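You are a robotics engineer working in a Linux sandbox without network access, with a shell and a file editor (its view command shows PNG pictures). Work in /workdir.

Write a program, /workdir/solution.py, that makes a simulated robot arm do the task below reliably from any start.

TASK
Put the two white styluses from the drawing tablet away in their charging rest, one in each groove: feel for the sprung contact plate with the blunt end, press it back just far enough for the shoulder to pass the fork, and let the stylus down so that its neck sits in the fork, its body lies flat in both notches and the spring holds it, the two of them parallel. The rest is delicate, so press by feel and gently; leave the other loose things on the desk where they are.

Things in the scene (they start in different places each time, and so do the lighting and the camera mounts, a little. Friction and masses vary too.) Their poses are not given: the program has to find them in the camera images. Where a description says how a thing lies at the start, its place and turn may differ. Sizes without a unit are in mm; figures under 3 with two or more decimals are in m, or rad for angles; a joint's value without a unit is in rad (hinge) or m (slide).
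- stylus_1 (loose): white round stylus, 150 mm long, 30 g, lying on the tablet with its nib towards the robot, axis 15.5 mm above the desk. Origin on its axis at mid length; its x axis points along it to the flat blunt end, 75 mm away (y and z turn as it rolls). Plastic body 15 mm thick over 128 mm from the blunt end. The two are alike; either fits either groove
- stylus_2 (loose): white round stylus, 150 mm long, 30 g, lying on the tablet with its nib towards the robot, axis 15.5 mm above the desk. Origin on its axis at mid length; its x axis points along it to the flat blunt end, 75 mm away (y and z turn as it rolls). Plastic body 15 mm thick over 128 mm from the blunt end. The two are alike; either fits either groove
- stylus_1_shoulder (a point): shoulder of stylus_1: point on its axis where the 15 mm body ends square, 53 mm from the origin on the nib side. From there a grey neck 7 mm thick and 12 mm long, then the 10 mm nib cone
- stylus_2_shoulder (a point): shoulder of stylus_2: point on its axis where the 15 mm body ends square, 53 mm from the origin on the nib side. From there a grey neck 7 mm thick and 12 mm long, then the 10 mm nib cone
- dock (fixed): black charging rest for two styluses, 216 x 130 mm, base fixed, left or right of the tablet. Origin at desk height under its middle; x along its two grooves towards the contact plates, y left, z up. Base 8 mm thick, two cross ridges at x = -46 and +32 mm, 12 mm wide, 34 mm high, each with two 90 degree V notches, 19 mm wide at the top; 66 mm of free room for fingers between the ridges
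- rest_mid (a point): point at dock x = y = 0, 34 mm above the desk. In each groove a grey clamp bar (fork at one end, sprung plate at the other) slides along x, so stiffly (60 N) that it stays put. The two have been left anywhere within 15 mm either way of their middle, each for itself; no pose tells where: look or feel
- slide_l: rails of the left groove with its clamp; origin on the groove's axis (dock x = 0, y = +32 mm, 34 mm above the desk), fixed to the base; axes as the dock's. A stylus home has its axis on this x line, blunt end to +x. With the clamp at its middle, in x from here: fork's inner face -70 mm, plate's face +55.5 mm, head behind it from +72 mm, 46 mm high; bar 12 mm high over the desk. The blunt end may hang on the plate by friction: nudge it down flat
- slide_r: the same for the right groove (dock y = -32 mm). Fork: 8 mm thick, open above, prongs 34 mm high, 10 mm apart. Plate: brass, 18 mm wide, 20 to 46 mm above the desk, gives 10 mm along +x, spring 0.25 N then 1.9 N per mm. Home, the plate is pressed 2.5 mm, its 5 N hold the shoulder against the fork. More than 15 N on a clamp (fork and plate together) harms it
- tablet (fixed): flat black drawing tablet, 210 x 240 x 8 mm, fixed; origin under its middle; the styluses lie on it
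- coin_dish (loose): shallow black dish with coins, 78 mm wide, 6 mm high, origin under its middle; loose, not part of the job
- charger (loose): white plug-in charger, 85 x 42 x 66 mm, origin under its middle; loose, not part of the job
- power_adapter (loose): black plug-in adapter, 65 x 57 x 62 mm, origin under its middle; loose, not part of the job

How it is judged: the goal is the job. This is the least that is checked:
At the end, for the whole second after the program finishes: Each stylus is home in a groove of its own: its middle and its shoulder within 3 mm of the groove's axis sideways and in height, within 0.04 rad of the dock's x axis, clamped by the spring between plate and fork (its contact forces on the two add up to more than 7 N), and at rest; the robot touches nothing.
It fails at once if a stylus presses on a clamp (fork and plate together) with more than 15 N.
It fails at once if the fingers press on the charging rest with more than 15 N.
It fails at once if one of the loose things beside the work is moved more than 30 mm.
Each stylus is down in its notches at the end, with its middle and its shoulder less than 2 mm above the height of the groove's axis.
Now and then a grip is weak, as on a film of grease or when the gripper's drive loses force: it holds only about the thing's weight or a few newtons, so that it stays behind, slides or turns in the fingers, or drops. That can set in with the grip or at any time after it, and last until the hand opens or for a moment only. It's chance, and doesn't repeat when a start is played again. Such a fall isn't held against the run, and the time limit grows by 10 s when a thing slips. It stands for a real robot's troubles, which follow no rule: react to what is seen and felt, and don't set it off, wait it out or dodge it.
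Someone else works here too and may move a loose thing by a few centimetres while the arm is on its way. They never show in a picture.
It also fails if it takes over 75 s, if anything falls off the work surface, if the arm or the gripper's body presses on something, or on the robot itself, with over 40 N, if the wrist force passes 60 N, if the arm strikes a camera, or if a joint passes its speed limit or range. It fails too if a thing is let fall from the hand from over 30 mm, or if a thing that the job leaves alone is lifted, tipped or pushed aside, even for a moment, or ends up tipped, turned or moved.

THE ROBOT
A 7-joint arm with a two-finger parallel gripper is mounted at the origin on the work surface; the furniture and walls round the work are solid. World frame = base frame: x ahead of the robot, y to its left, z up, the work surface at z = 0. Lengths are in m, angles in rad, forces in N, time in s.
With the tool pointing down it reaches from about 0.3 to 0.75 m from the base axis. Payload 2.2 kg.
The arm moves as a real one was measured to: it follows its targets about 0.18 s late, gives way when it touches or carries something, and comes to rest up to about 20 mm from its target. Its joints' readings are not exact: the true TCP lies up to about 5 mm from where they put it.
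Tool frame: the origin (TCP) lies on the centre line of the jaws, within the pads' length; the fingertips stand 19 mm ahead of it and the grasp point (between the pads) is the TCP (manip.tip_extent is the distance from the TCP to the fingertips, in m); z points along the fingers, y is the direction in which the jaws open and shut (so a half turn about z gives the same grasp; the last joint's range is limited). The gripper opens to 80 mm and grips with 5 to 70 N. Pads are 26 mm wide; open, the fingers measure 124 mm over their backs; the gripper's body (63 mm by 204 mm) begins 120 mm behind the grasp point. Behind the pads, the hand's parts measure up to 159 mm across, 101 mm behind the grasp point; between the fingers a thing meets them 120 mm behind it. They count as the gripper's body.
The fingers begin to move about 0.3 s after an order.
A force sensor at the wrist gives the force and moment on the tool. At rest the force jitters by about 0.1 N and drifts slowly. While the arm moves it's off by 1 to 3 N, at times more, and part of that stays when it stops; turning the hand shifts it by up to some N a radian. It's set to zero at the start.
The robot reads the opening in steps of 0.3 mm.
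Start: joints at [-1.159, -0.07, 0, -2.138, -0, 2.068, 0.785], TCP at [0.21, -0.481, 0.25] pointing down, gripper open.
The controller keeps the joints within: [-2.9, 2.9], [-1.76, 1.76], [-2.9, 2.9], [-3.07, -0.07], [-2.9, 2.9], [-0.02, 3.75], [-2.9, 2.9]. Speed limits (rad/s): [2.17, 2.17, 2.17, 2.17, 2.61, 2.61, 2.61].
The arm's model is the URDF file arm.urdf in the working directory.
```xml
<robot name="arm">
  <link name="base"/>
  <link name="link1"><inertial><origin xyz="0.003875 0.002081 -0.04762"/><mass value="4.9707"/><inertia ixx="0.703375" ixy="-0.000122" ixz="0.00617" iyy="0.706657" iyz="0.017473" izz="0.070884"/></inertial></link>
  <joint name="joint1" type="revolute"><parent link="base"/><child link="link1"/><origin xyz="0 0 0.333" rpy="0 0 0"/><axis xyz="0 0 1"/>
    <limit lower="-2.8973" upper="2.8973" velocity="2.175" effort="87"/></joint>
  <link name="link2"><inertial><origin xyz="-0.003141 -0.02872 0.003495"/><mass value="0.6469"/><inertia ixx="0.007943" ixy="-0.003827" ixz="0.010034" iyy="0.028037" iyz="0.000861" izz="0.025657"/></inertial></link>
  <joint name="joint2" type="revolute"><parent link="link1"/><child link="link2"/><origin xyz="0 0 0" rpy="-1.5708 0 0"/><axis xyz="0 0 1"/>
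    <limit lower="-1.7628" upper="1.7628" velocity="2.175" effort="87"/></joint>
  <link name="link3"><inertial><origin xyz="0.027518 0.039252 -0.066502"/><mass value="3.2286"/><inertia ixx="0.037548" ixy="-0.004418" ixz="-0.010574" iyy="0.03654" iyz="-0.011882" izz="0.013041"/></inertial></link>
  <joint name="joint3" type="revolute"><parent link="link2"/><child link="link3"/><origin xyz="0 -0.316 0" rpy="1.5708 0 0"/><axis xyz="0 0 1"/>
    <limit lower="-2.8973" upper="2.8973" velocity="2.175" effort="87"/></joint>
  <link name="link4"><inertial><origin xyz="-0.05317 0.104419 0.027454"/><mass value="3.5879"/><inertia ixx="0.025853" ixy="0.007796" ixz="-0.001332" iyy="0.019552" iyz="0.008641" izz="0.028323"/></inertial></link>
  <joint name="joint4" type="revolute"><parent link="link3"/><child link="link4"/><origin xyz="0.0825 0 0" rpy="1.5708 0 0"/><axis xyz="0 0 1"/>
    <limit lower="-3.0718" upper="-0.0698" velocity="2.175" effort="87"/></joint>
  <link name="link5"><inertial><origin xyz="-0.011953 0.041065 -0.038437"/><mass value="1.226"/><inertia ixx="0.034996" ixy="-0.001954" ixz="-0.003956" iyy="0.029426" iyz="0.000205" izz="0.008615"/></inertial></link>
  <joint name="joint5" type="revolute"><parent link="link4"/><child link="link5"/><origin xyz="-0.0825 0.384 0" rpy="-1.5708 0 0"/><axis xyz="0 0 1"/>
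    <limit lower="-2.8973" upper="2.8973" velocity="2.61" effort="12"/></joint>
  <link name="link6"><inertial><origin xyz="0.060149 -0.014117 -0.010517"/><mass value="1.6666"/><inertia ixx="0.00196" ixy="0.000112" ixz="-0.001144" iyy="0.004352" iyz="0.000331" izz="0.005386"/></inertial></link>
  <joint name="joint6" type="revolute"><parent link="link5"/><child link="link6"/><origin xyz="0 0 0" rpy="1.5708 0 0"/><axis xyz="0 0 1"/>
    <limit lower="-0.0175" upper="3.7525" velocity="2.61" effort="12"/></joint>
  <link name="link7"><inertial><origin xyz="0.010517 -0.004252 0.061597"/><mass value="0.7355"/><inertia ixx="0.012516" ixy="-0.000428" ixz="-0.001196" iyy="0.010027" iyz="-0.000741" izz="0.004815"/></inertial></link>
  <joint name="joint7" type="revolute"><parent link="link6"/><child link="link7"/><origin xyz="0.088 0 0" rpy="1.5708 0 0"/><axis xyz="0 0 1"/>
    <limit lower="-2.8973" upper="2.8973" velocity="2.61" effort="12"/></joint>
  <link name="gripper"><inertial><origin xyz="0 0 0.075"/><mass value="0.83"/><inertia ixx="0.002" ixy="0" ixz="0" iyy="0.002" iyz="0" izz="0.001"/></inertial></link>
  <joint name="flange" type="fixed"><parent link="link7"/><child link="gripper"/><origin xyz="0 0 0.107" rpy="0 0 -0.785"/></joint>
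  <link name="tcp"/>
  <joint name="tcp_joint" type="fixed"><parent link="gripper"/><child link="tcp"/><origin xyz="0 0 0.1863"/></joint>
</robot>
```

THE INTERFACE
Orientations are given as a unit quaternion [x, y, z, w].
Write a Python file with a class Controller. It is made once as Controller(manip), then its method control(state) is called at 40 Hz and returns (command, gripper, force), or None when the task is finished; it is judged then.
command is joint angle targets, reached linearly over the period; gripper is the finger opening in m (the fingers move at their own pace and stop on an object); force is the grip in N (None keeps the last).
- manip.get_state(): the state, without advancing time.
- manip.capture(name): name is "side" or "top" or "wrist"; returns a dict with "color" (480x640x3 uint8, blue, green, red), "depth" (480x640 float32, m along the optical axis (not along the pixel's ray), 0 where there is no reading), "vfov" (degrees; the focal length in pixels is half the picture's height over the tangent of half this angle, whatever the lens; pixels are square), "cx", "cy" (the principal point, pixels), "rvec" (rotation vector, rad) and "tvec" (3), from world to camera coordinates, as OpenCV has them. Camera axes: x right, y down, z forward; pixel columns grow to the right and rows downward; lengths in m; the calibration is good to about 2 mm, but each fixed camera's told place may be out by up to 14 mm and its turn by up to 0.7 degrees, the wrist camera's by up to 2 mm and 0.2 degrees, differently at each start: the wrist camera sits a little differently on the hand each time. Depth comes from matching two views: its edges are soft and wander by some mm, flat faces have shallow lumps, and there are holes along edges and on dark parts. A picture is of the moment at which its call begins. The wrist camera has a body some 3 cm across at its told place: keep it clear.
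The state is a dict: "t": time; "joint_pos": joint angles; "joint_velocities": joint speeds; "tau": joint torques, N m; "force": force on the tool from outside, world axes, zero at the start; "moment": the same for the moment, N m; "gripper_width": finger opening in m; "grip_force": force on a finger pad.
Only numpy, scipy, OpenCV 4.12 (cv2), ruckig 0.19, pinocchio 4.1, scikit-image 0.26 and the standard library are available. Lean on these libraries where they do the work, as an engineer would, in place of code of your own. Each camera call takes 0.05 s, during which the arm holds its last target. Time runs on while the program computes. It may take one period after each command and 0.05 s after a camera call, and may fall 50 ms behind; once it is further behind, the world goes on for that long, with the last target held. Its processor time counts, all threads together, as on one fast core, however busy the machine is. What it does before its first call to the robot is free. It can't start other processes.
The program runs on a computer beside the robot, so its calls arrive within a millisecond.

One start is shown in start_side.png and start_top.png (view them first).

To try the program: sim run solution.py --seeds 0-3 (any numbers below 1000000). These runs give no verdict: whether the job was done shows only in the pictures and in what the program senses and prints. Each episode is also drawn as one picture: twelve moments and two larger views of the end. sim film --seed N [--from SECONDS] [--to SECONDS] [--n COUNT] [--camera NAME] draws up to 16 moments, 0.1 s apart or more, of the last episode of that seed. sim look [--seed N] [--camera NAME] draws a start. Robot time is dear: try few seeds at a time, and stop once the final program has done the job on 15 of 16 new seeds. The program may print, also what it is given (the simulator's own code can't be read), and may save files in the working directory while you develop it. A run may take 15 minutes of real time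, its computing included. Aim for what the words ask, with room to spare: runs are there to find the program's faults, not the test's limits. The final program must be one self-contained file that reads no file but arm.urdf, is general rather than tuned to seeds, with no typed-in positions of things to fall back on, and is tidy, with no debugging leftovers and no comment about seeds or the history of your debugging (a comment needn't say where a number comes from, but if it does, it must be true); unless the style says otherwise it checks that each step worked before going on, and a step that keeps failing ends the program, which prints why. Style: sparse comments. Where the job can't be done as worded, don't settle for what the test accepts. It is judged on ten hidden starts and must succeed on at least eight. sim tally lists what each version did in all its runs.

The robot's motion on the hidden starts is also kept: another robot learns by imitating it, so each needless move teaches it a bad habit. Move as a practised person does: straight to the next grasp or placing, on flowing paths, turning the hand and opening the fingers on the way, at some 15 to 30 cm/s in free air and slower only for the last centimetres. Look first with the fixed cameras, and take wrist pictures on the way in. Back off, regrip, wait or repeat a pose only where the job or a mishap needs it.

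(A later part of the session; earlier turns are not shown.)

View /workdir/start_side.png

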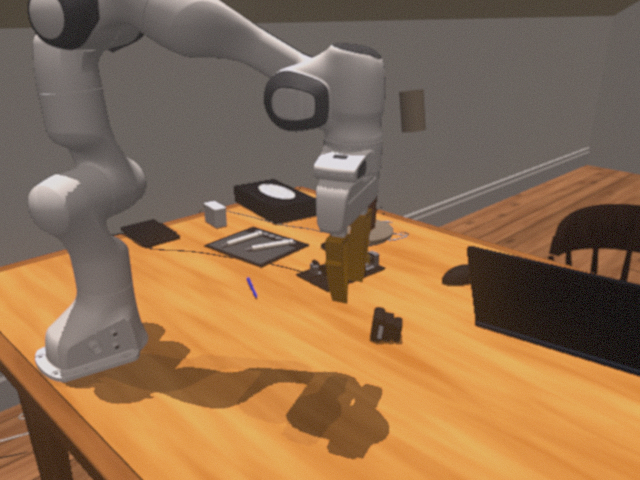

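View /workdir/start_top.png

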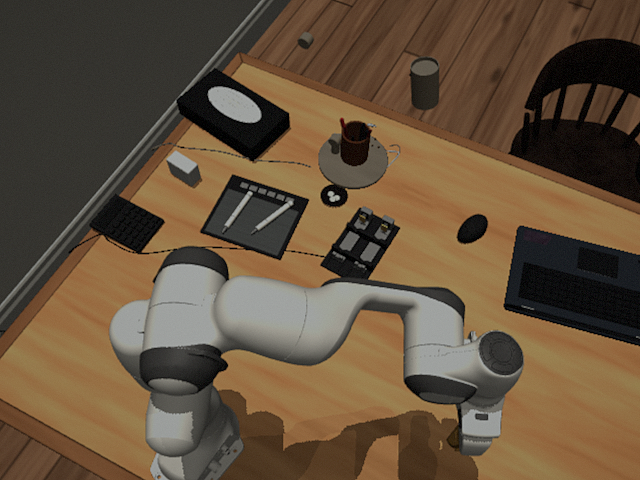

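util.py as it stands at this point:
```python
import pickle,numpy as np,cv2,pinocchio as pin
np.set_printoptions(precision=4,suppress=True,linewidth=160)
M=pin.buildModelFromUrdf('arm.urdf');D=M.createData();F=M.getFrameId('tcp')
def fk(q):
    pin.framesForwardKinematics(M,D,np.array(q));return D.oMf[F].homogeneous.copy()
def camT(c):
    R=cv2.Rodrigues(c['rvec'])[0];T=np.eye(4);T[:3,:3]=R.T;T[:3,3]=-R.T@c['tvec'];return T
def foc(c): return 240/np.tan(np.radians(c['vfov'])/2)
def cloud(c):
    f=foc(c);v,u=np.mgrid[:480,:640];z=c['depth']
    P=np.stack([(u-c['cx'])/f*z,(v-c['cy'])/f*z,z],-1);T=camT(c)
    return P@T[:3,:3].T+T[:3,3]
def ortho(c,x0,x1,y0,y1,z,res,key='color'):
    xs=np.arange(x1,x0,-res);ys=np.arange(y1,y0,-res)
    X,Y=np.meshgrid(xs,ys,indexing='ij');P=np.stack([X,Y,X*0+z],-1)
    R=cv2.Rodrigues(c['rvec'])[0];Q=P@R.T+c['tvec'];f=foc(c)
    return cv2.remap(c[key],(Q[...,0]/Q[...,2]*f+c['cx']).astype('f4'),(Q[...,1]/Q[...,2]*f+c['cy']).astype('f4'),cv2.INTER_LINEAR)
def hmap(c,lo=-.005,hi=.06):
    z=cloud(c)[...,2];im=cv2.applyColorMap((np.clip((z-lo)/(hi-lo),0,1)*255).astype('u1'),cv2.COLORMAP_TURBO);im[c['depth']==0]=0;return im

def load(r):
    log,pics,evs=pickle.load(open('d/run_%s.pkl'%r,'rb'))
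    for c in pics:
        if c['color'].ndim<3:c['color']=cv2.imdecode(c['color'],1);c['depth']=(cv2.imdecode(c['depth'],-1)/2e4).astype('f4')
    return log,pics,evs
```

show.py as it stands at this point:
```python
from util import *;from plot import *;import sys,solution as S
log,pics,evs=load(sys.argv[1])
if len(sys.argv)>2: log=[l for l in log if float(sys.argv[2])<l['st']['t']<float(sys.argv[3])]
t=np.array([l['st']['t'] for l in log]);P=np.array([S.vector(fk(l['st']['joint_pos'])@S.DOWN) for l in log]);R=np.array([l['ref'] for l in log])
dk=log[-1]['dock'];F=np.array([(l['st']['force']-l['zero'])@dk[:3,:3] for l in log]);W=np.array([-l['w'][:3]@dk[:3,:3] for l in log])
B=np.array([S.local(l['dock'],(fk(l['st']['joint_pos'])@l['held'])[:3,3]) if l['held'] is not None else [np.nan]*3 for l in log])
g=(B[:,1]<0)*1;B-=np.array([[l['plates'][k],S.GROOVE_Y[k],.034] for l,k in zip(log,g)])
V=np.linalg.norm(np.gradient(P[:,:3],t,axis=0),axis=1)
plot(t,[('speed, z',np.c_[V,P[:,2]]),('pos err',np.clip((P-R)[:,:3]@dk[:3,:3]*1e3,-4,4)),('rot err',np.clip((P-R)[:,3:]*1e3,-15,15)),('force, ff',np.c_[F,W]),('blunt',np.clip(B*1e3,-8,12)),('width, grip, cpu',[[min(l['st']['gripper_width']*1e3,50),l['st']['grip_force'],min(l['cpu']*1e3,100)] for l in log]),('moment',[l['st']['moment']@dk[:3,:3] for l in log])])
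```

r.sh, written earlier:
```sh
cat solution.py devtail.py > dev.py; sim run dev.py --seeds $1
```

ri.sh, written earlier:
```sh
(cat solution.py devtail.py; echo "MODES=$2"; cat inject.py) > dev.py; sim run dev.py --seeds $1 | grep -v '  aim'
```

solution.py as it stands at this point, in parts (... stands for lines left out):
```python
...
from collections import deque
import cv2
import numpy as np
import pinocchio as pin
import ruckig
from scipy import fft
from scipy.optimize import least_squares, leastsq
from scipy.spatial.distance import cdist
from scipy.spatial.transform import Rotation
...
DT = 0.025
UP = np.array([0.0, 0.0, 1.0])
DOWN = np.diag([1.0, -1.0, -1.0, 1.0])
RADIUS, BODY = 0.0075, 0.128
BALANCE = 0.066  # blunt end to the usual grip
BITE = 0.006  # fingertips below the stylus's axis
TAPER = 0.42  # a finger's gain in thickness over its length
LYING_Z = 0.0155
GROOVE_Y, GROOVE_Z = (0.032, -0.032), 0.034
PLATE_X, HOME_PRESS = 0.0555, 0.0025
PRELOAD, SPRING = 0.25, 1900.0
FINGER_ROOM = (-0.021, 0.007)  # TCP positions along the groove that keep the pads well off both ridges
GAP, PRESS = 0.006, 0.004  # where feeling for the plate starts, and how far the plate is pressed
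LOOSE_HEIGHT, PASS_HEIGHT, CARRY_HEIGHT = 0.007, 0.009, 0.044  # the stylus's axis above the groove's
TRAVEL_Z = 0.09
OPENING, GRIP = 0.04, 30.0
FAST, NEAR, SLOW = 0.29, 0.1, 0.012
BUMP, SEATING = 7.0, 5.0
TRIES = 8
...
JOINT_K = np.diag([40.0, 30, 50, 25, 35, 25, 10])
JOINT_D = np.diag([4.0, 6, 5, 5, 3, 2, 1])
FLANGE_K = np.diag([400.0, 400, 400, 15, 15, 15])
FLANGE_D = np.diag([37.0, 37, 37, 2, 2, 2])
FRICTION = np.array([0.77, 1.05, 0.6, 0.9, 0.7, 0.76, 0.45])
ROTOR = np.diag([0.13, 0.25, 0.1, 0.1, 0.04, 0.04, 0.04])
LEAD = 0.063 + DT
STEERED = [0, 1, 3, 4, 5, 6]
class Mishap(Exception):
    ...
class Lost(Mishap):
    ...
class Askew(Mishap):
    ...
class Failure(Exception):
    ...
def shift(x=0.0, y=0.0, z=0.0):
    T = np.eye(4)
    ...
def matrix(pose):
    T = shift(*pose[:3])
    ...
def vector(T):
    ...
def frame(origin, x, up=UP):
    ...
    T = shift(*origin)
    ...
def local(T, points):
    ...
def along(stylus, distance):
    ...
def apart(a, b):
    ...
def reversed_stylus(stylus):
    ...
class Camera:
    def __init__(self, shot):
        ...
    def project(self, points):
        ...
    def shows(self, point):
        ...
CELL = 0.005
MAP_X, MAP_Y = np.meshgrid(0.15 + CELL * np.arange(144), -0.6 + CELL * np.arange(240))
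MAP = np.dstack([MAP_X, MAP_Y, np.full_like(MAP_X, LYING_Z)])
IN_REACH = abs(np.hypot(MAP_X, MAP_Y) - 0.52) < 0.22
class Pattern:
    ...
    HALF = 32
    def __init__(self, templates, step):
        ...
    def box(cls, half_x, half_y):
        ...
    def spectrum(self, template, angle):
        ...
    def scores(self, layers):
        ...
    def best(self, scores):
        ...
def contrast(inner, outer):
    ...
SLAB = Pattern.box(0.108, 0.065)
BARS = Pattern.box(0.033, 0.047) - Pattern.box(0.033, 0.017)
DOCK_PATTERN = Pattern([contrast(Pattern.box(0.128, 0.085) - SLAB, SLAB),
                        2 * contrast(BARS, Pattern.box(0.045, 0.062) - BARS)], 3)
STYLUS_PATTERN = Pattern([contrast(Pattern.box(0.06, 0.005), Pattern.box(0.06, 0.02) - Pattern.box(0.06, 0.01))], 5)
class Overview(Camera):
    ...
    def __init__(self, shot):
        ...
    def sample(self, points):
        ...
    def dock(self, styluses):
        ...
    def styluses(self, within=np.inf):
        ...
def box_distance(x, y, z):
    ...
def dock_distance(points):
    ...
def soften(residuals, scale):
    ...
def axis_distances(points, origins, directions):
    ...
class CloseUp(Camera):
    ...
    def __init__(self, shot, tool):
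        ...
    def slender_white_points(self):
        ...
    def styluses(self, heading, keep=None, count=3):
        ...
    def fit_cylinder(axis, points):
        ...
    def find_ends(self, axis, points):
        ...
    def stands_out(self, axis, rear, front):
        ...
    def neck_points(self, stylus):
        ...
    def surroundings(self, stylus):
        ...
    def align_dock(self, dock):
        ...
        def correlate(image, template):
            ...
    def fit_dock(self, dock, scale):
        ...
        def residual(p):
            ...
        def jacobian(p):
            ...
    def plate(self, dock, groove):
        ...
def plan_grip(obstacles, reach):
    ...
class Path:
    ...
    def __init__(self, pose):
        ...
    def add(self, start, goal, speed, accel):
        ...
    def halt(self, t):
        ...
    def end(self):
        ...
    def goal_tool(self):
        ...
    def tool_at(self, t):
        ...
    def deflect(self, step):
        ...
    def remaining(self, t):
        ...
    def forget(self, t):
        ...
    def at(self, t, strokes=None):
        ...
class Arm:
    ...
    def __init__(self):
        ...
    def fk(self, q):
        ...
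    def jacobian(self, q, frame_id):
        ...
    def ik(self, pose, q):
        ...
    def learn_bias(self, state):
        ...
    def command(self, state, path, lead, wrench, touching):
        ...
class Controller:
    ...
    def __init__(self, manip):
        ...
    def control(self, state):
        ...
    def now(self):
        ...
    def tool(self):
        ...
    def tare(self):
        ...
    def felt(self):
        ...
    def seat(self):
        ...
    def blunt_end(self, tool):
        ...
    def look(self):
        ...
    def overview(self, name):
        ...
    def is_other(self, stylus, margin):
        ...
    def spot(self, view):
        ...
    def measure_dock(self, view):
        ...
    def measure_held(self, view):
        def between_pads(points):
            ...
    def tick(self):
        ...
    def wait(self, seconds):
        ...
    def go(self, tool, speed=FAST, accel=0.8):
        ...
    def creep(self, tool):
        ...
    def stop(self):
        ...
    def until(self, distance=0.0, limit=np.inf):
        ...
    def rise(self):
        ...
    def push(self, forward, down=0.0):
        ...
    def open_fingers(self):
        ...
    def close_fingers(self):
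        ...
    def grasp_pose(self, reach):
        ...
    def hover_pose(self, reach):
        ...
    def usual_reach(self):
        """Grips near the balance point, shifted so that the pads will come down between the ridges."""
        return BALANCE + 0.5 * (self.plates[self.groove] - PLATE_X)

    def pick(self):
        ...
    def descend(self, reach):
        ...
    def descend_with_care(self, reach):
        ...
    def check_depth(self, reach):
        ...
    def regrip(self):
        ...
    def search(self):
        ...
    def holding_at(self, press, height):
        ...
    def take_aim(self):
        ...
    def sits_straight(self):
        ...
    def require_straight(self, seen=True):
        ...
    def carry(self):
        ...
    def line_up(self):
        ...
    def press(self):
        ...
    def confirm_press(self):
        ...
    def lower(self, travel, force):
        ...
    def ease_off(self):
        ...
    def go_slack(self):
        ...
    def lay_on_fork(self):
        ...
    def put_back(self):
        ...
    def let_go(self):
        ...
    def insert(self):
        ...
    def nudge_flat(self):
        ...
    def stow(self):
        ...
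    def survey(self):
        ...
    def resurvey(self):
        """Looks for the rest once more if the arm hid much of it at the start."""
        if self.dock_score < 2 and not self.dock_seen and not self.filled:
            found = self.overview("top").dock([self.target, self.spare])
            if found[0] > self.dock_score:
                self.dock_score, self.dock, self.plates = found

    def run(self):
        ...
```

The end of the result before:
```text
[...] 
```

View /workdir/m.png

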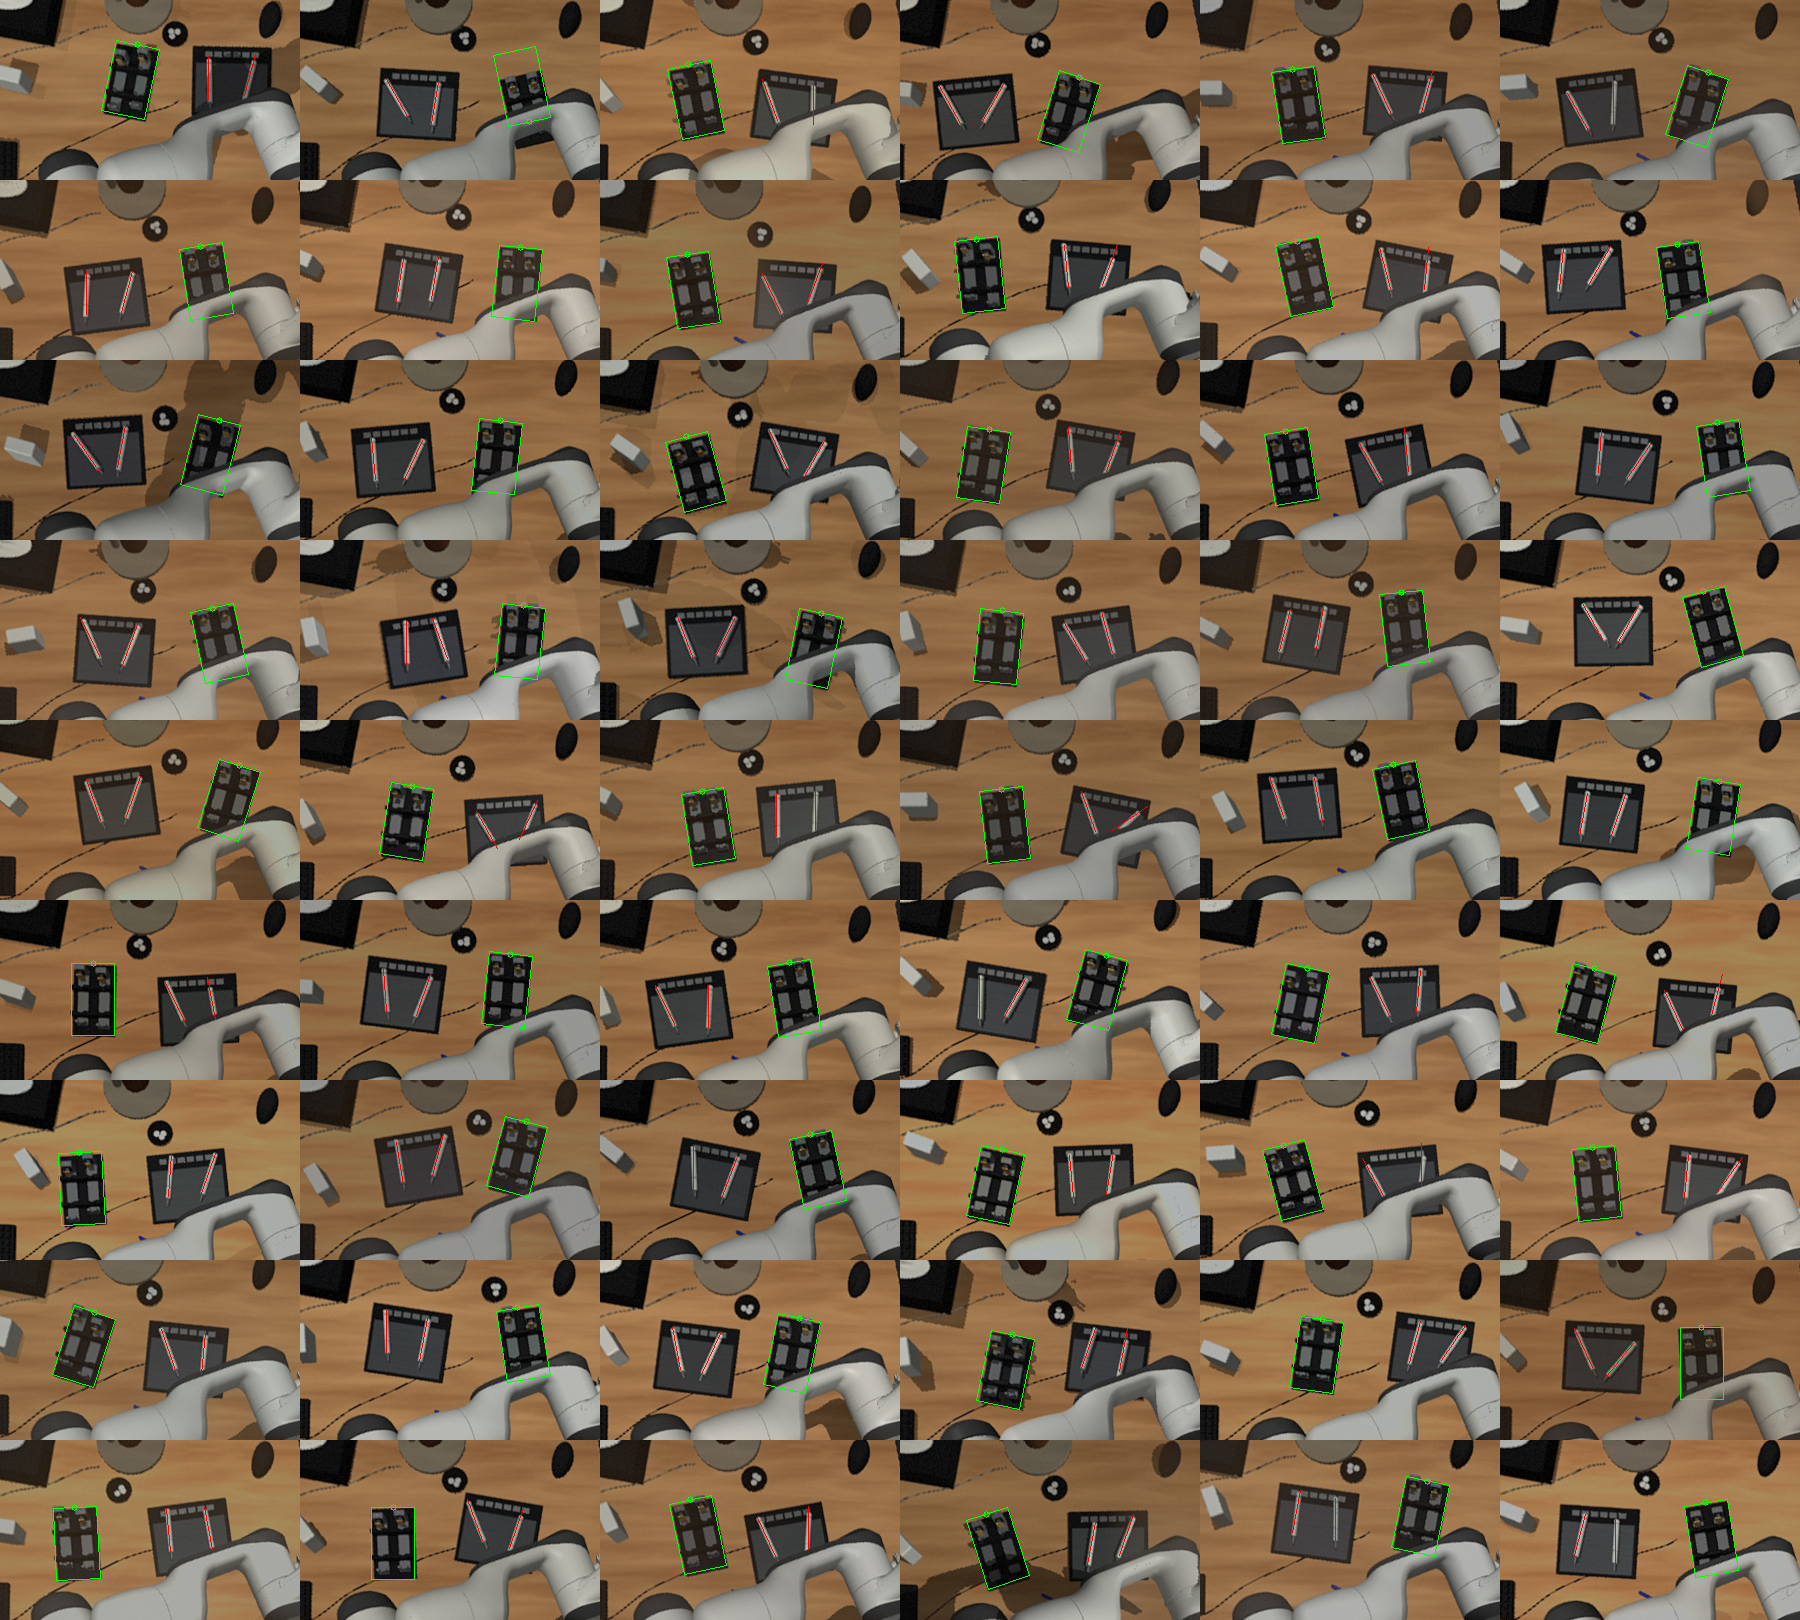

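```bash
cd /workdir; python - <<'E'
s=open('solution.py').read()
def rep(a,b,n=1):
    global s
    assert s.count(a)==n,a
    s=s.replace(a,b)
rep('.dock([self.target, self.spare])','.dock([self.bed, self.spare])')
rep('''        return BALANCE + 0.5 * (self.plates[self.groove] - PLATE_X)''','''        trusted = self.dock_seen or self.dock_score > 1.5
        return BALANCE + 0.5 * (self.plates[self.groove] - PLATE_X) * trusted''')
open('solution.py','w').write(s)
E
awk 'length>120{print FNR}' solution.py; sh r.sh 106 | cut -c1-150|grep -v aim; sh r.sh 108 | cut -c1-150; python -c "
from util import *;import solution as S
for c in load(28)[1]:
  if c['name']=='top':
    o=S.Overview(c);r=o.dock([S.shift(.58,.17)]);print(r[0],S.vector(r[1]),r[2])"; python show.py 28
```

View /workdir/m.png

```text
seed 106: ran (19.89 s, 0.12 s of it while the program computed)
  peaks (forces smoothed over 0.04 s; joint_speed as a share of its limit): {'wrist_N': 9.2, 'joint_speed': 0.32}
  printed:
    d/run_27.pkl
    0.05 pick
    3.25 carry
    6.10 press
    7.35   press -> 0.0035690782231475966 F [-7.4 -0.4  0.4] blunt [ 3.4 -0.   8.6]
    8.55   lower -> True F [-8.1  0.7  4. ] blunt [ 3.5  0.2 -0.2]
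    9.38   INSPECT [True, True] blunt [ 1.8  0.1 -0.2] shoulder [-126.2   -0.1   -0.4] plate 2.6
    9.38 pick
    12.12 carry
    14.35 press
    15.65   press -> 0.0039349706149412605 F [-7.5 -0.2  0.1] blunt [ 3.9 -1.   8.7]
    16.93   lower -> True F [-8.4  0.6  4. ] blunt [ 4.  -0.2 -0.2]
    17.75   INSPECT [True, True] blunt [ 2.1  0.5 -0.1] shoulder [-125.9   -0.4   -0.4] plate 2.6
seed 106 drawn, picture: /workdir/pics/film_84_106.png
1 run
seed 108: ran (21.03 s, 0.18 s of it while the program computed)
  peaks (forces smoothed over 0.04 s; joint_speed as a share of its limit): {'wrist_N': 9.4, 'joint_speed': 0.4}
  printed:
    d/run_28.pkl
    0.05 pick
    3.86 carry
    5.28   aim (True, True) dock [ 524.6 -224.3    2.5   -9.9    0.3  229.7] plates [60.3 58.5] held [ 66.1   1.8 -12.8   0.    2.   -2.7]
    5.41   aim (True, True) dock [ 524.7 -224.3    2.    -8.4    1.5  229.3] plates [59.5 58.5] held [ 66.1   1.8 -12.8   0.    2.1  -4.1]
    6.16   aim (True, True) dock [ 524.7 -224.4    1.5   -8.     2.3  229.8] plates [59.4 58.5] held [ 66.5   1.8 -12.8   0.    2.6  -4.1]
    6.31 press
    7.63   press -> 0.0035055525013946115 F [-7.4  0.5  0.2] blunt [ 3.3 -0.3  8.8]
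    8.83   lower -> True F [-8.   1.   5.7] blunt [ 3.6 -0.1  0.3]
    9.66   INSPECT [True, True] blunt [ 1.2  0.  -0.3] shoulder [-126.8    0.3   -0.3] plate 2.7
    9.66 pick
    12.76 carry
    14.73   aim (True, True) dock [ 524.3 -224.8    2.1   -9.1    1.9  230.5] plates [59.4 57.3] held [ 68.    2.  -12.8   0.    0.5  -0.7]
    14.91   aim (True, True) dock [ 524.4 -224.8    1.7   -8.8    3.3  229.7] plates [59.4 57.3] held [ 68.    1.8 -12.8  -0.    0.3  -1.1]
    15.66   aim (True, True) dock [ 524.6 -223.9    1.2   -7.8    3.9  229.6] plates [59.4 56.9] held [ 68.    2.  -12.7   0.    0.2  -1.6]
    15.81 press
    16.96   press -> 0.0030561436176760547 F [-7.7  0.2 -0.2] blunt [ 3.3 -0.3  8.5]
    18.06   lower -> True F [-8.3  0.8  4.4] blunt [ 3.5  0.1 -0.3]
    18.88   INSPECT [True, True] blunt [ 1.6 -0.3 -0.1] shoulder [-126.4   -0.8   -0.4] plate 2.6
seed 108 drawn, picture: /workdir/pics/film_85_108.png
1 run
1.1530616 [0.365  0.505  0.     0.     0.     1.5708] [np.float64(0.06650000000000003), np.float64(0.05250000000000002)]
2.5513675 [ 0.5249 -0.234   0.      0.      0.      0.2094] [np.float64(0.05750000000000002), np.float64(0.05750000000000002)]
```

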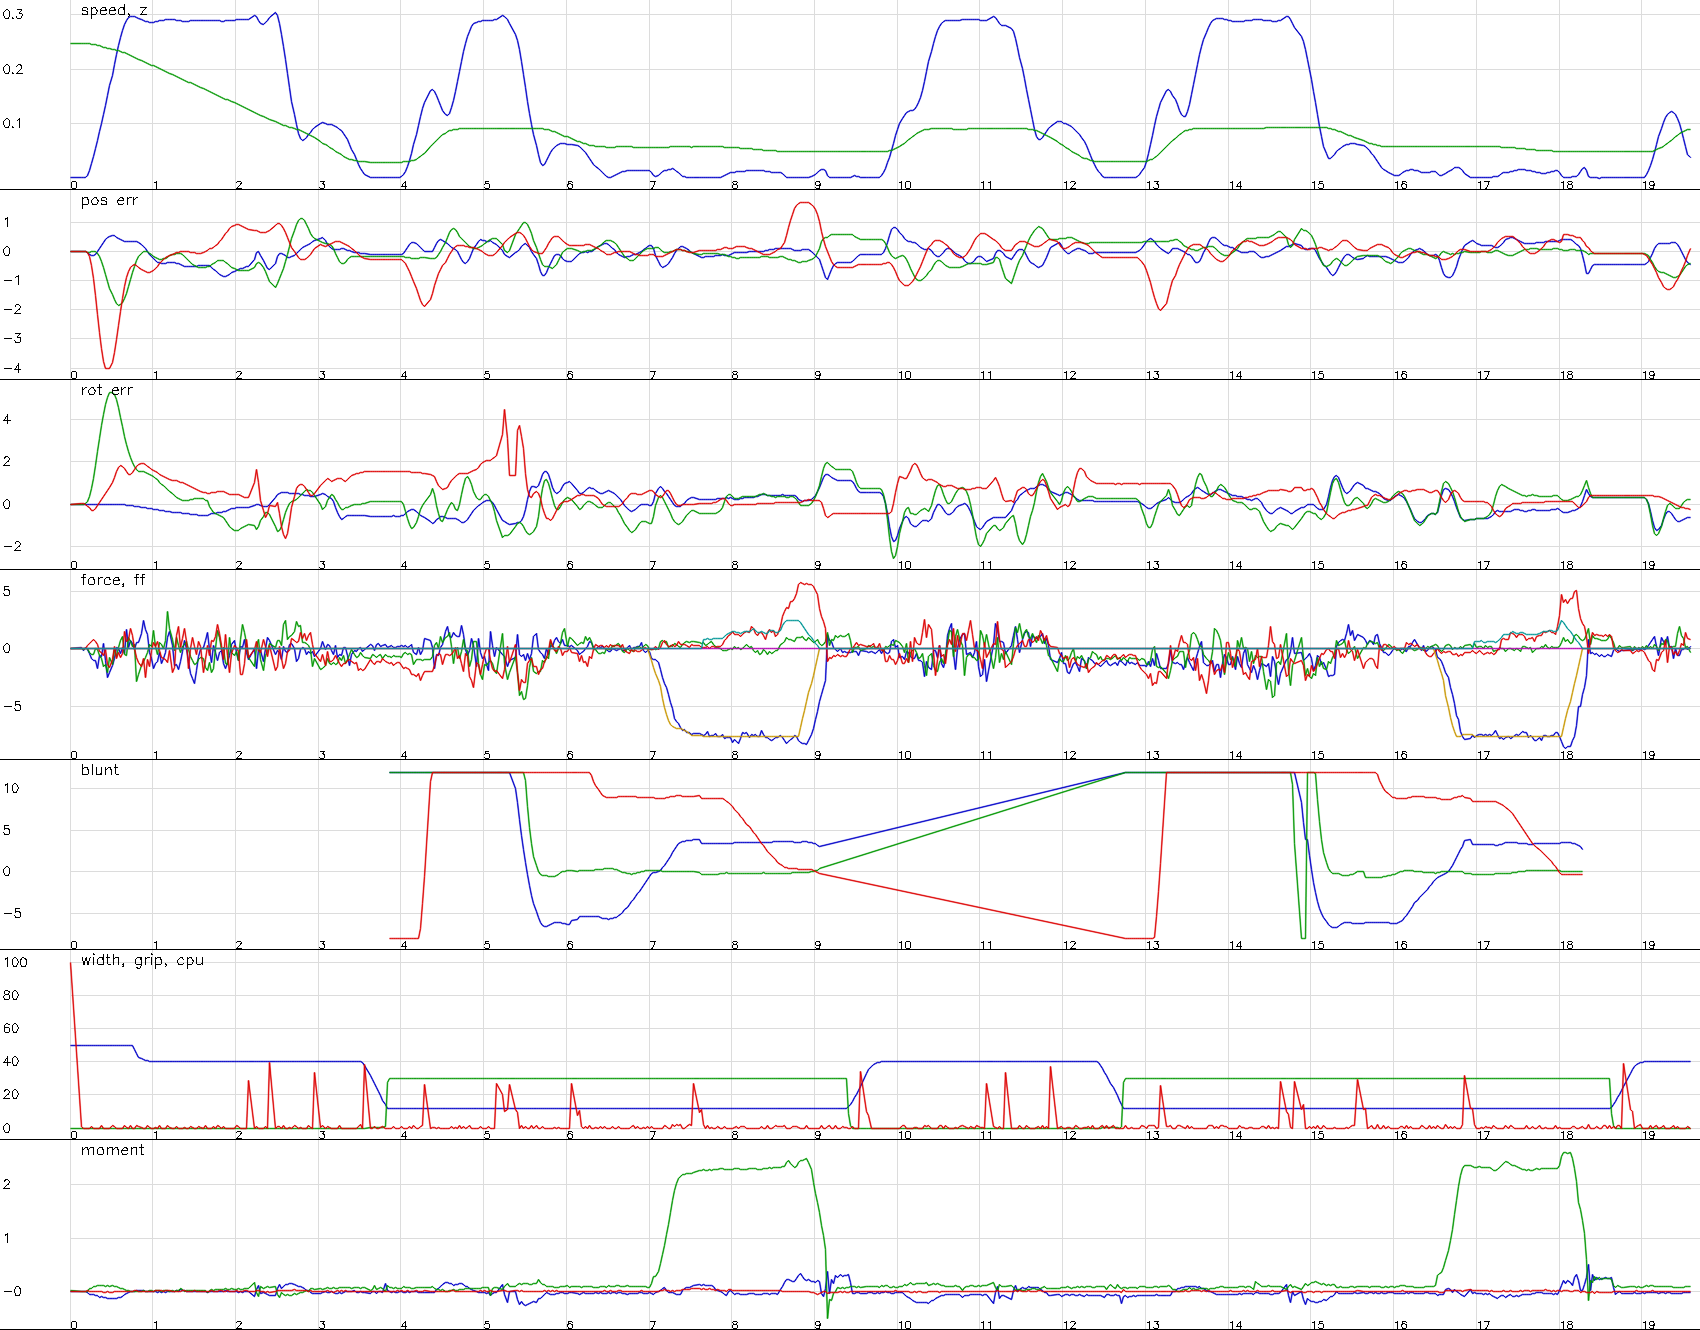

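```bash
cd /workdir; python - <<'E'
import ast,re
s=open('solution.py').read();t=ast.parse(s)
names=[n.name for n in ast.walk(t) if isinstance(n,(ast.FunctionDef,ast.ClassDef))]+[x.id for n in t.body if isinstance(n,ast.Assign) for x in ast.walk(n.targets[0]) if isinstance(x,ast.Name)]+[a.asname or a.name for n in t.body if isinstance(n,(ast.Import,ast.ImportFrom)) for a in n.names]
print([n for n in names if len(re.findall(r'\b'+n+r'\b',s))<2])
E
grep -n '#' solution.py | grep -v -- '----'; md5sum solution.py; sim run solution.py --seeds 300-307 | grep -v drawn; sim run solution.py --seeds 308-315 | grep -v drawn
python - <<'E'
import cv2,glob,numpy as np
I=[cv2.putText(cv2.resize(cv2.imread(glob.glob('pics/film_*_%d.png'%s)[0])[675:,:600],(480,360)),str(s),(400,25),0,.8,(0,0,255),2) for s in range(300,316)]
cv2.imwrite('m.png',np.vstack([np.hstack(I[i:i+4]) for i in range(0,16,4)]))
E
```

View /workdir/m.png

```text
['Controller']
23:BALANCE = 0.066  # blunt end to the usual grip
24:BITE = 0.006  # fingertips below the stylus's axis
25:TAPER = 0.42  # a finger's gain in thickness over its length
31:FINGER_ROOM = (-0.021, 0.007)  # TCP positions along the groove that keep the pads well off both ridges
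32:GAP, PRESS = 0.006, 0.004  # where feeling for the plate starts, and how far the plate is pressed
33:LOOSE_HEIGHT, PASS_HEIGHT, CARRY_HEIGHT = 0.007, 0.009, 0.044  # the stylus's axis above the groove's
41:# The arm's own impedance loop and joint friction, estimated from recorded joint torques.
198:        scores *= ((ahead < 0.16) & (aside > 0.16) & (aside < 0.45)).T  # it stands left or right of the tablet
326:        if len(plate) > 8:  # the plunger behind a contact plate would pass for more of the stylus
420:    options = [(1.0, reach, 0.019, 0)]  # with no room anywhere, the thin fingertips have to wedge in
556:        self.dock_score, self.dock_seen = 0.0, False  # how well the top camera matched it; whether the wrist camera did
558:        self.target = self.spare = None  # where the stylus in work and the other loose one are believed to be
559:        self.bed = None  # where the stylus in work lay on the tablet
560:        self.held = None  # its frame in the tool's, while it is in the hand
561:        self.jaw_centre = 0.0  # the middle between the pads, as the wrist camera sees it
604:        self.lead = LEAD + DT  # the target is held while the picture is taken
647:        if self.dock_seen:  # the turn is the noisiest part of a fit, so it is averaged, about the part in view
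685:        centre = np.arctan2(goal[1], goal[0]) + np.pi / 4  # the yaw at which the last joint is centred
793:        self.go(self.hover_pose(BODY))  # from here the fingers hide nothing round the grip
969:            if upward > 2.5 and abs(yielded + step) < 0.0015:  # let the notches centre the stylus
997:        if height > LOOSE_HEIGHT and self.sits_straight():  # any lower, the shoulder may be caught in the fork
55e243bb8964eefd2a35a208135d4dac  solution.py
seed 300: ran (20.99 s, 0.17 s of it while the program computed)
  peaks (forces smoothed over 0.04 s; joint_speed as a share of its limit): {'wrist_N': 8.98, 'joint_speed': 0.3}
seed 301: ran (19.92 s, 0.07 s of it while the program computed)
  peaks (forces smoothed over 0.04 s; joint_speed as a share of its limit): {'wrist_N': 9.69, 'joint_speed': 0.63}
seed 302: ran (19.57 s, 0.05 s of it while the program computed)
  peaks (forces smoothed over 0.04 s; joint_speed as a share of its limit): {'wrist_N': 9.37, 'joint_speed': 0.25}
seed 303: ran (22.2 s, 0.05 s of it while the program computed)
  peaks (forces smoothed over 0.04 s; joint_speed as a share of its limit): {'wrist_N': 8.98, 'joint_speed': 0.39}
seed 304: ran (21.05 s, 0.07 s of it while the program computed)
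  peaks (forces smoothed over 0.04 s; joint_speed as a share of its limit): {'wrist_N': 9.15, 'joint_speed': 0.3}
seed 305: ran (24.81 s, 0.06 s of it while the program computed)
  peaks (forces smoothed over 0.04 s; joint_speed as a share of its limit): {'wrist_N': 9.57, 'joint_speed': 0.3}
seed 306: ran (19.78 s, 0.06 s of it while the program computed)
  peaks (forces smoothed over 0.04 s; joint_speed as a share of its limit): {'wrist_N': 9.0, 'joint_speed': 0.57}
seed 307: ran (36.08 s, 0.06 s of it while the program computed)
  peaks (forces smoothed over 0.04 s; joint_speed as a share of its limit): {'wrist_N': 8.51, 'joint_speed': 0.3}
  printed:
    13.7 s: the stylus has turned in the fingers
    13.7 s: the stylus slipped out of the fingers
    19.7 s: the stylus has turned in the fingers
    31.4 s: the stylus isn't flat in its notches
8 run
seed 308: ran (19.8 s, 0.05 s of it while the program computed)
  peaks (forces smoothed over 0.04 s; joint_speed as a share of its limit): {'wrist_N': 9.33, 'joint_speed': 0.45}
seed 309: ran (21.85 s, 0.05 s of it while the program computed)
  peaks (forces smoothed over 0.04 s; joint_speed as a share of its limit): {'wrist_N': 8.95, 'joint_speed': 0.35}
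seed 310: ran (21.61 s, 0.06 s of it while the program computed)
  peaks (forces smoothed over 0.04 s; joint_speed as a share of its limit): {'wrist_N': 9.68, 'joint_speed': 0.35}
seed 311: ran (20.53 s, 0.11 s of it while the program computed)
  peaks (forces smoothed over 0.04 s; joint_speed as a share of its limit): {'wrist_N': 9.43, 'joint_speed': 0.31}
seed 312: ran (22.23 s, 0.06 s of it while the program computed)
  peaks (forces smoothed over 0.04 s; joint_speed as a share of its limit): {'wrist_N': 9.74, 'joint_speed': 0.41}
seed 313: ran (20.98 s, 0.11 s of it while the program computed)
  peaks (forces smoothed over 0.04 s; joint_speed as a share of its limit): {'wrist_N': 9.33, 'joint_speed': 0.3}
seed 314: ran (19.91 s, 0.06 s of it while the program computed)
  peaks (forces smoothed over 0.04 s; joint_speed as a share of its limit): {'wrist_N': 9.27, 'joint_speed': 0.46}
seed 315: ran (19.76 s, 0.06 s of it while the program computed)
  peaks (forces smoothed over 0.04 s; joint_speed as a share of its limit): {'wrist_N': 9.41, 'joint_speed': 0.26}
8 run
```

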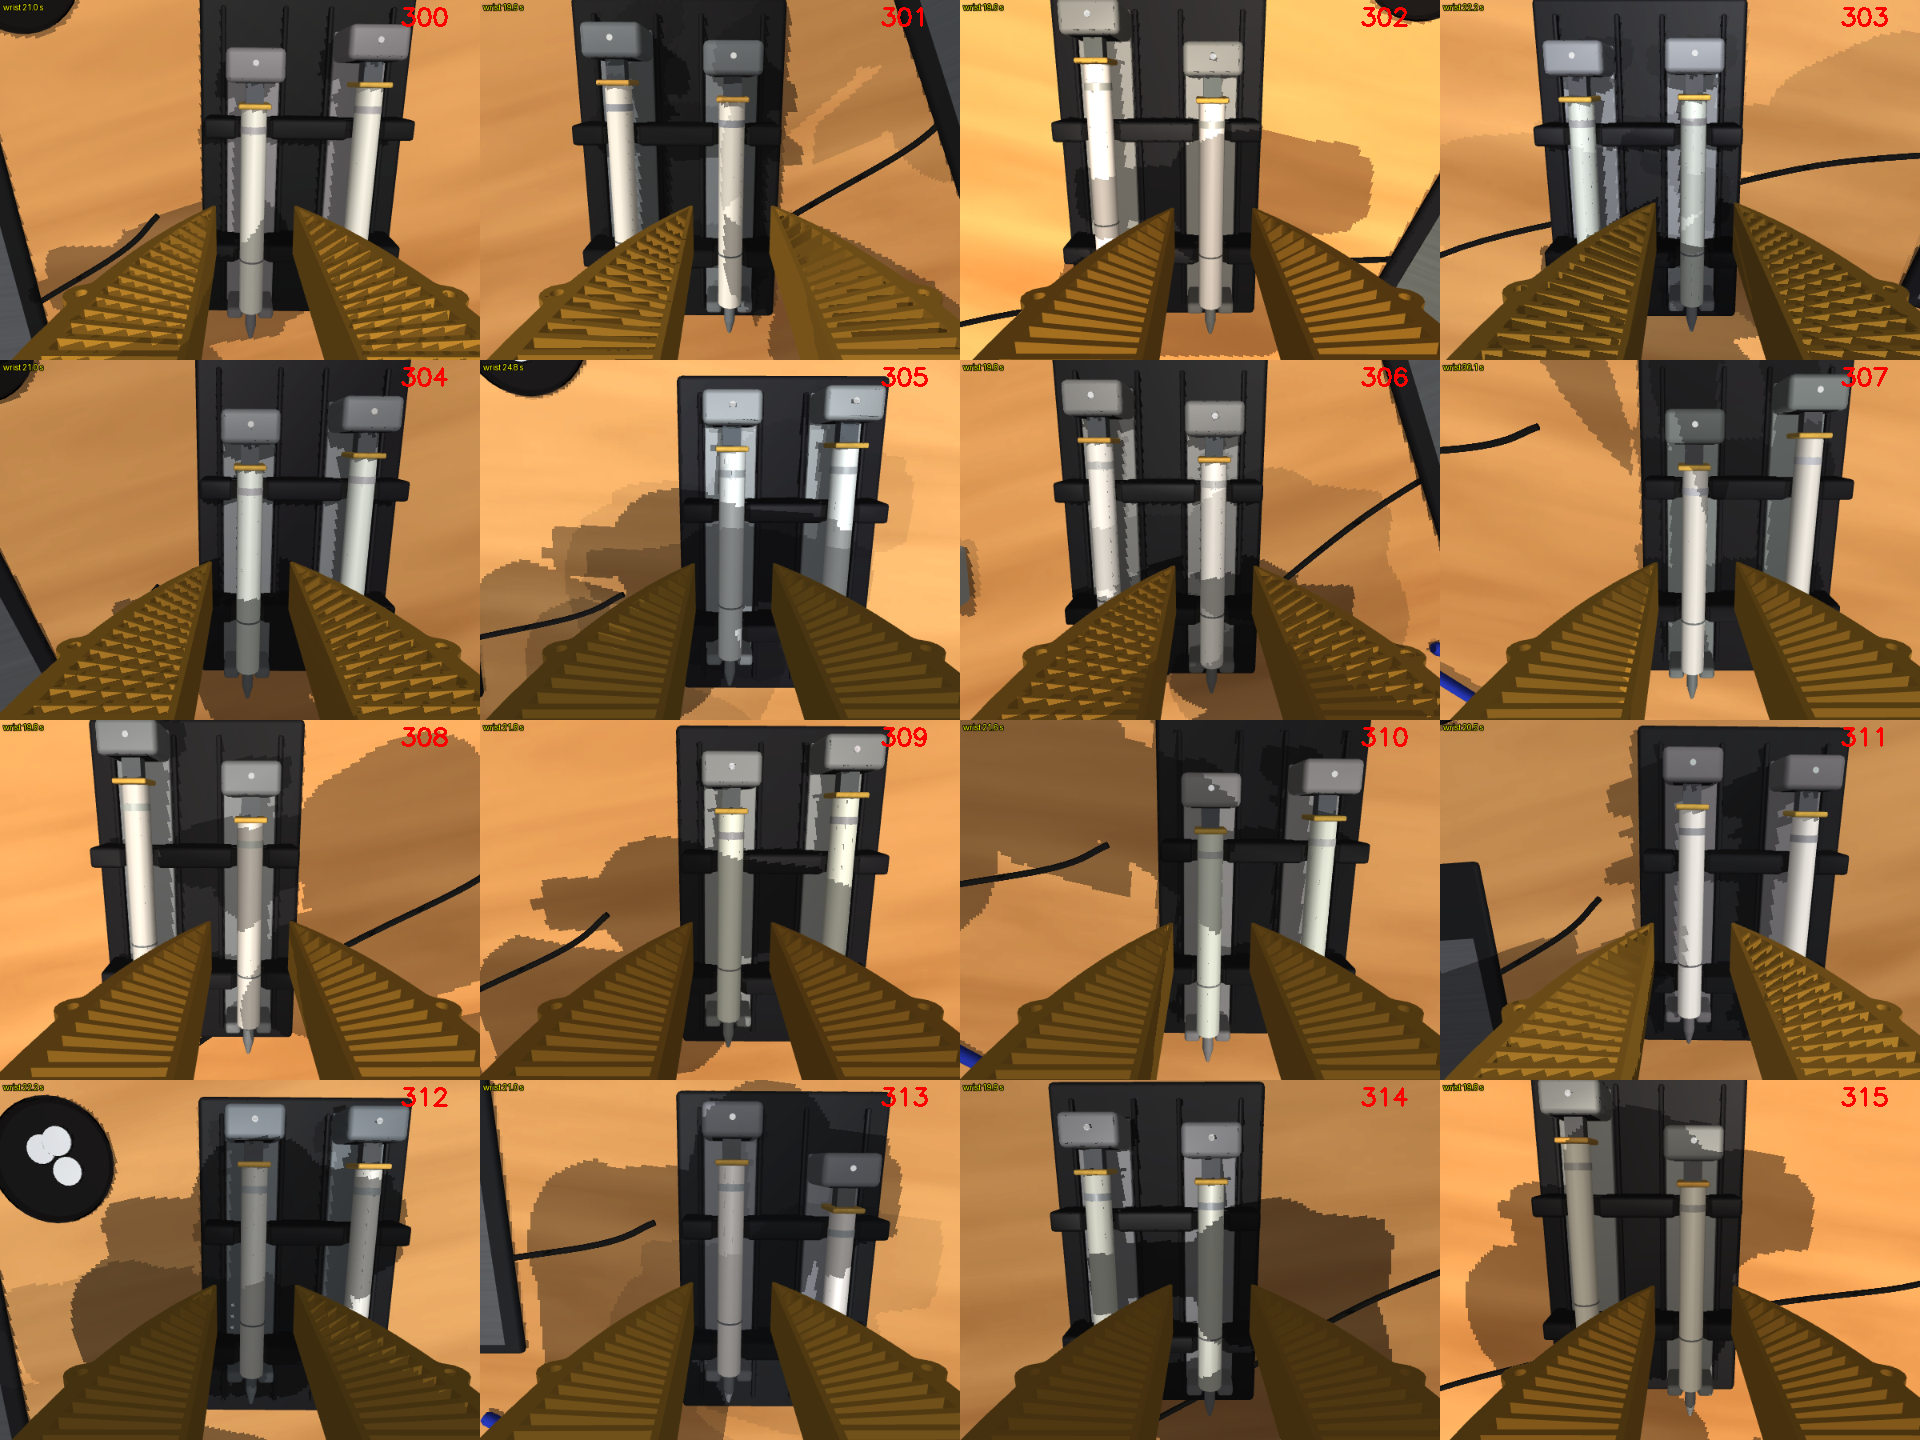

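```bash
cd /workdir; sim film --seed 307 --from 12.5 --to 32 --n 16 --camera wrist; sim film --seed 305 --from 1.5 --to 19 --n 16 --camera wrist; sim tally | tail -8
```

```bash
cd /workdir; python -c "
import cv2,glob,numpy as np
cv2.imwrite('m.png',np.vstack([cv2.imread(glob.glob('pics/part_*_%d.png'%s)[0]) for s in(307,305)]))"
```

View /workdir/m.png

```text
picture: /workdir/pics/part_2_307.png
picture: /workdir/pics/part_3_305.png
version 16, dev.py: 1 runs, on seeds 20; peak wrist force 9 N, highest fall 24 mm, largest shift of a thing to be left alone 0 mm
version 17, dev.py: 1 runs, on seeds 21; peak wrist force 10 N, highest fall 19 mm, largest shift of a thing to be left alone 0 mm
version 18, dev.py: 1 runs, on seeds 22; peak wrist force 10 N, highest fall 0 mm, largest shift of a thing to be left alone 0 mm
version 19, solution.py: 16 runs, on seeds 100-115; peak wrist force 10 N, highest fall 0 mm, largest shift of a thing to be left alone 0 mm
version 20, dev.py: 2 runs, on seeds 106,108; peak wrist force 9 N, highest fall 0 mm, largest shift of a thing to be left alone 0 mm
version 21, probe0.py: 30 runs, on seeds 200-229; peak wrist force 0 N, highest fall 0 mm, largest shift of a thing to be left alone 0 mm
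version 22, dev.py: 2 runs, on seeds 106,108; peak wrist force 9 N, highest fall 0 mm, largest shift of a thing to be left alone 0 mm
version 23, solution.py as it stands: 16 runs, on seeds 300-315; peak wrist force 10 N, highest fall 0 mm, largest shift of a thing to be left alone 0 mm
```

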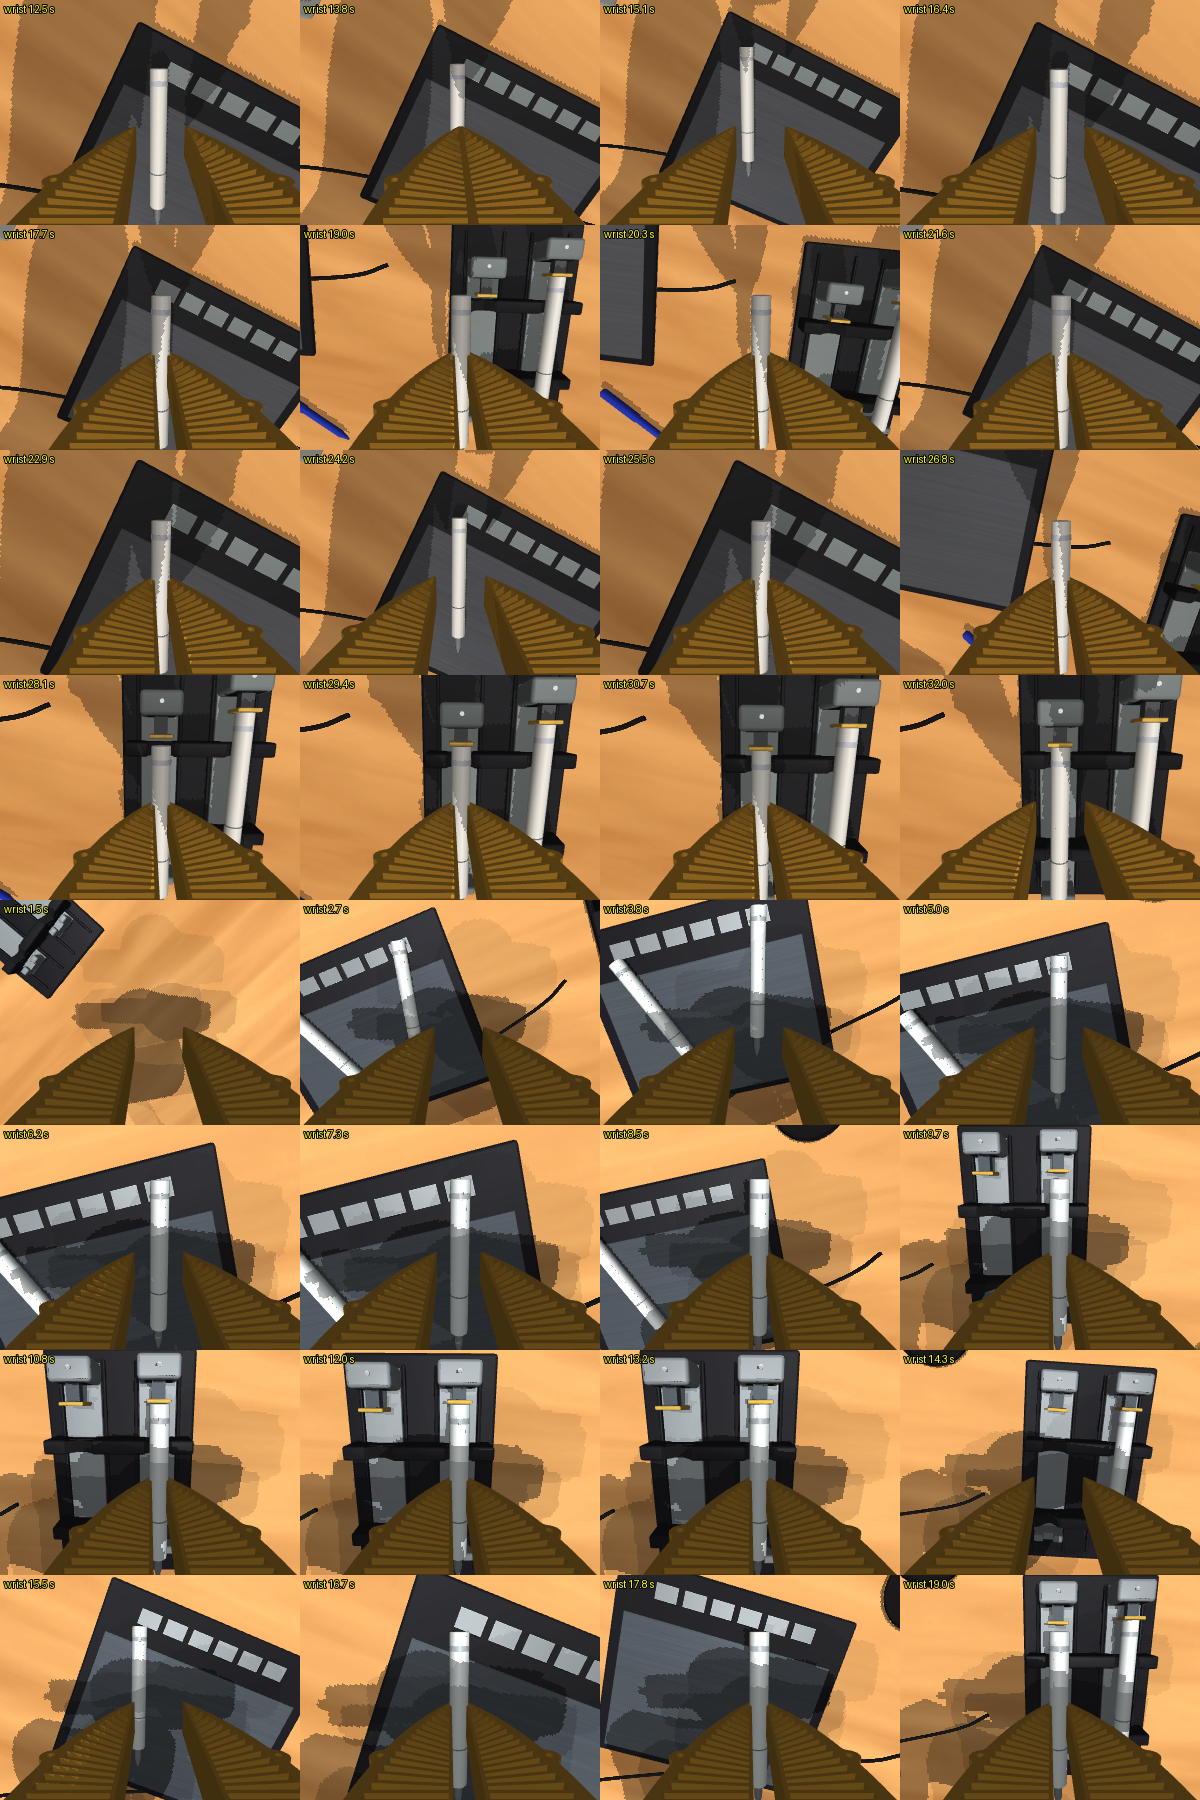

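```bash
cd /workdir; rm -rf d __pycache__ probe0.py probe1.py dev.py devtail.py inject.py servo.py mysim.py ident.py dockgeo.py plot.py show.py pics.py util.py t_vis.py t2.py t3.py r.sh ri.sh m.png m2.png; md5sum solution.py; ls
```

```text
55e243bb8964eefd2a35a208135d4dac  solution.py
arm.urdf
pics
solution.py
start_side.png
start_top.png
```

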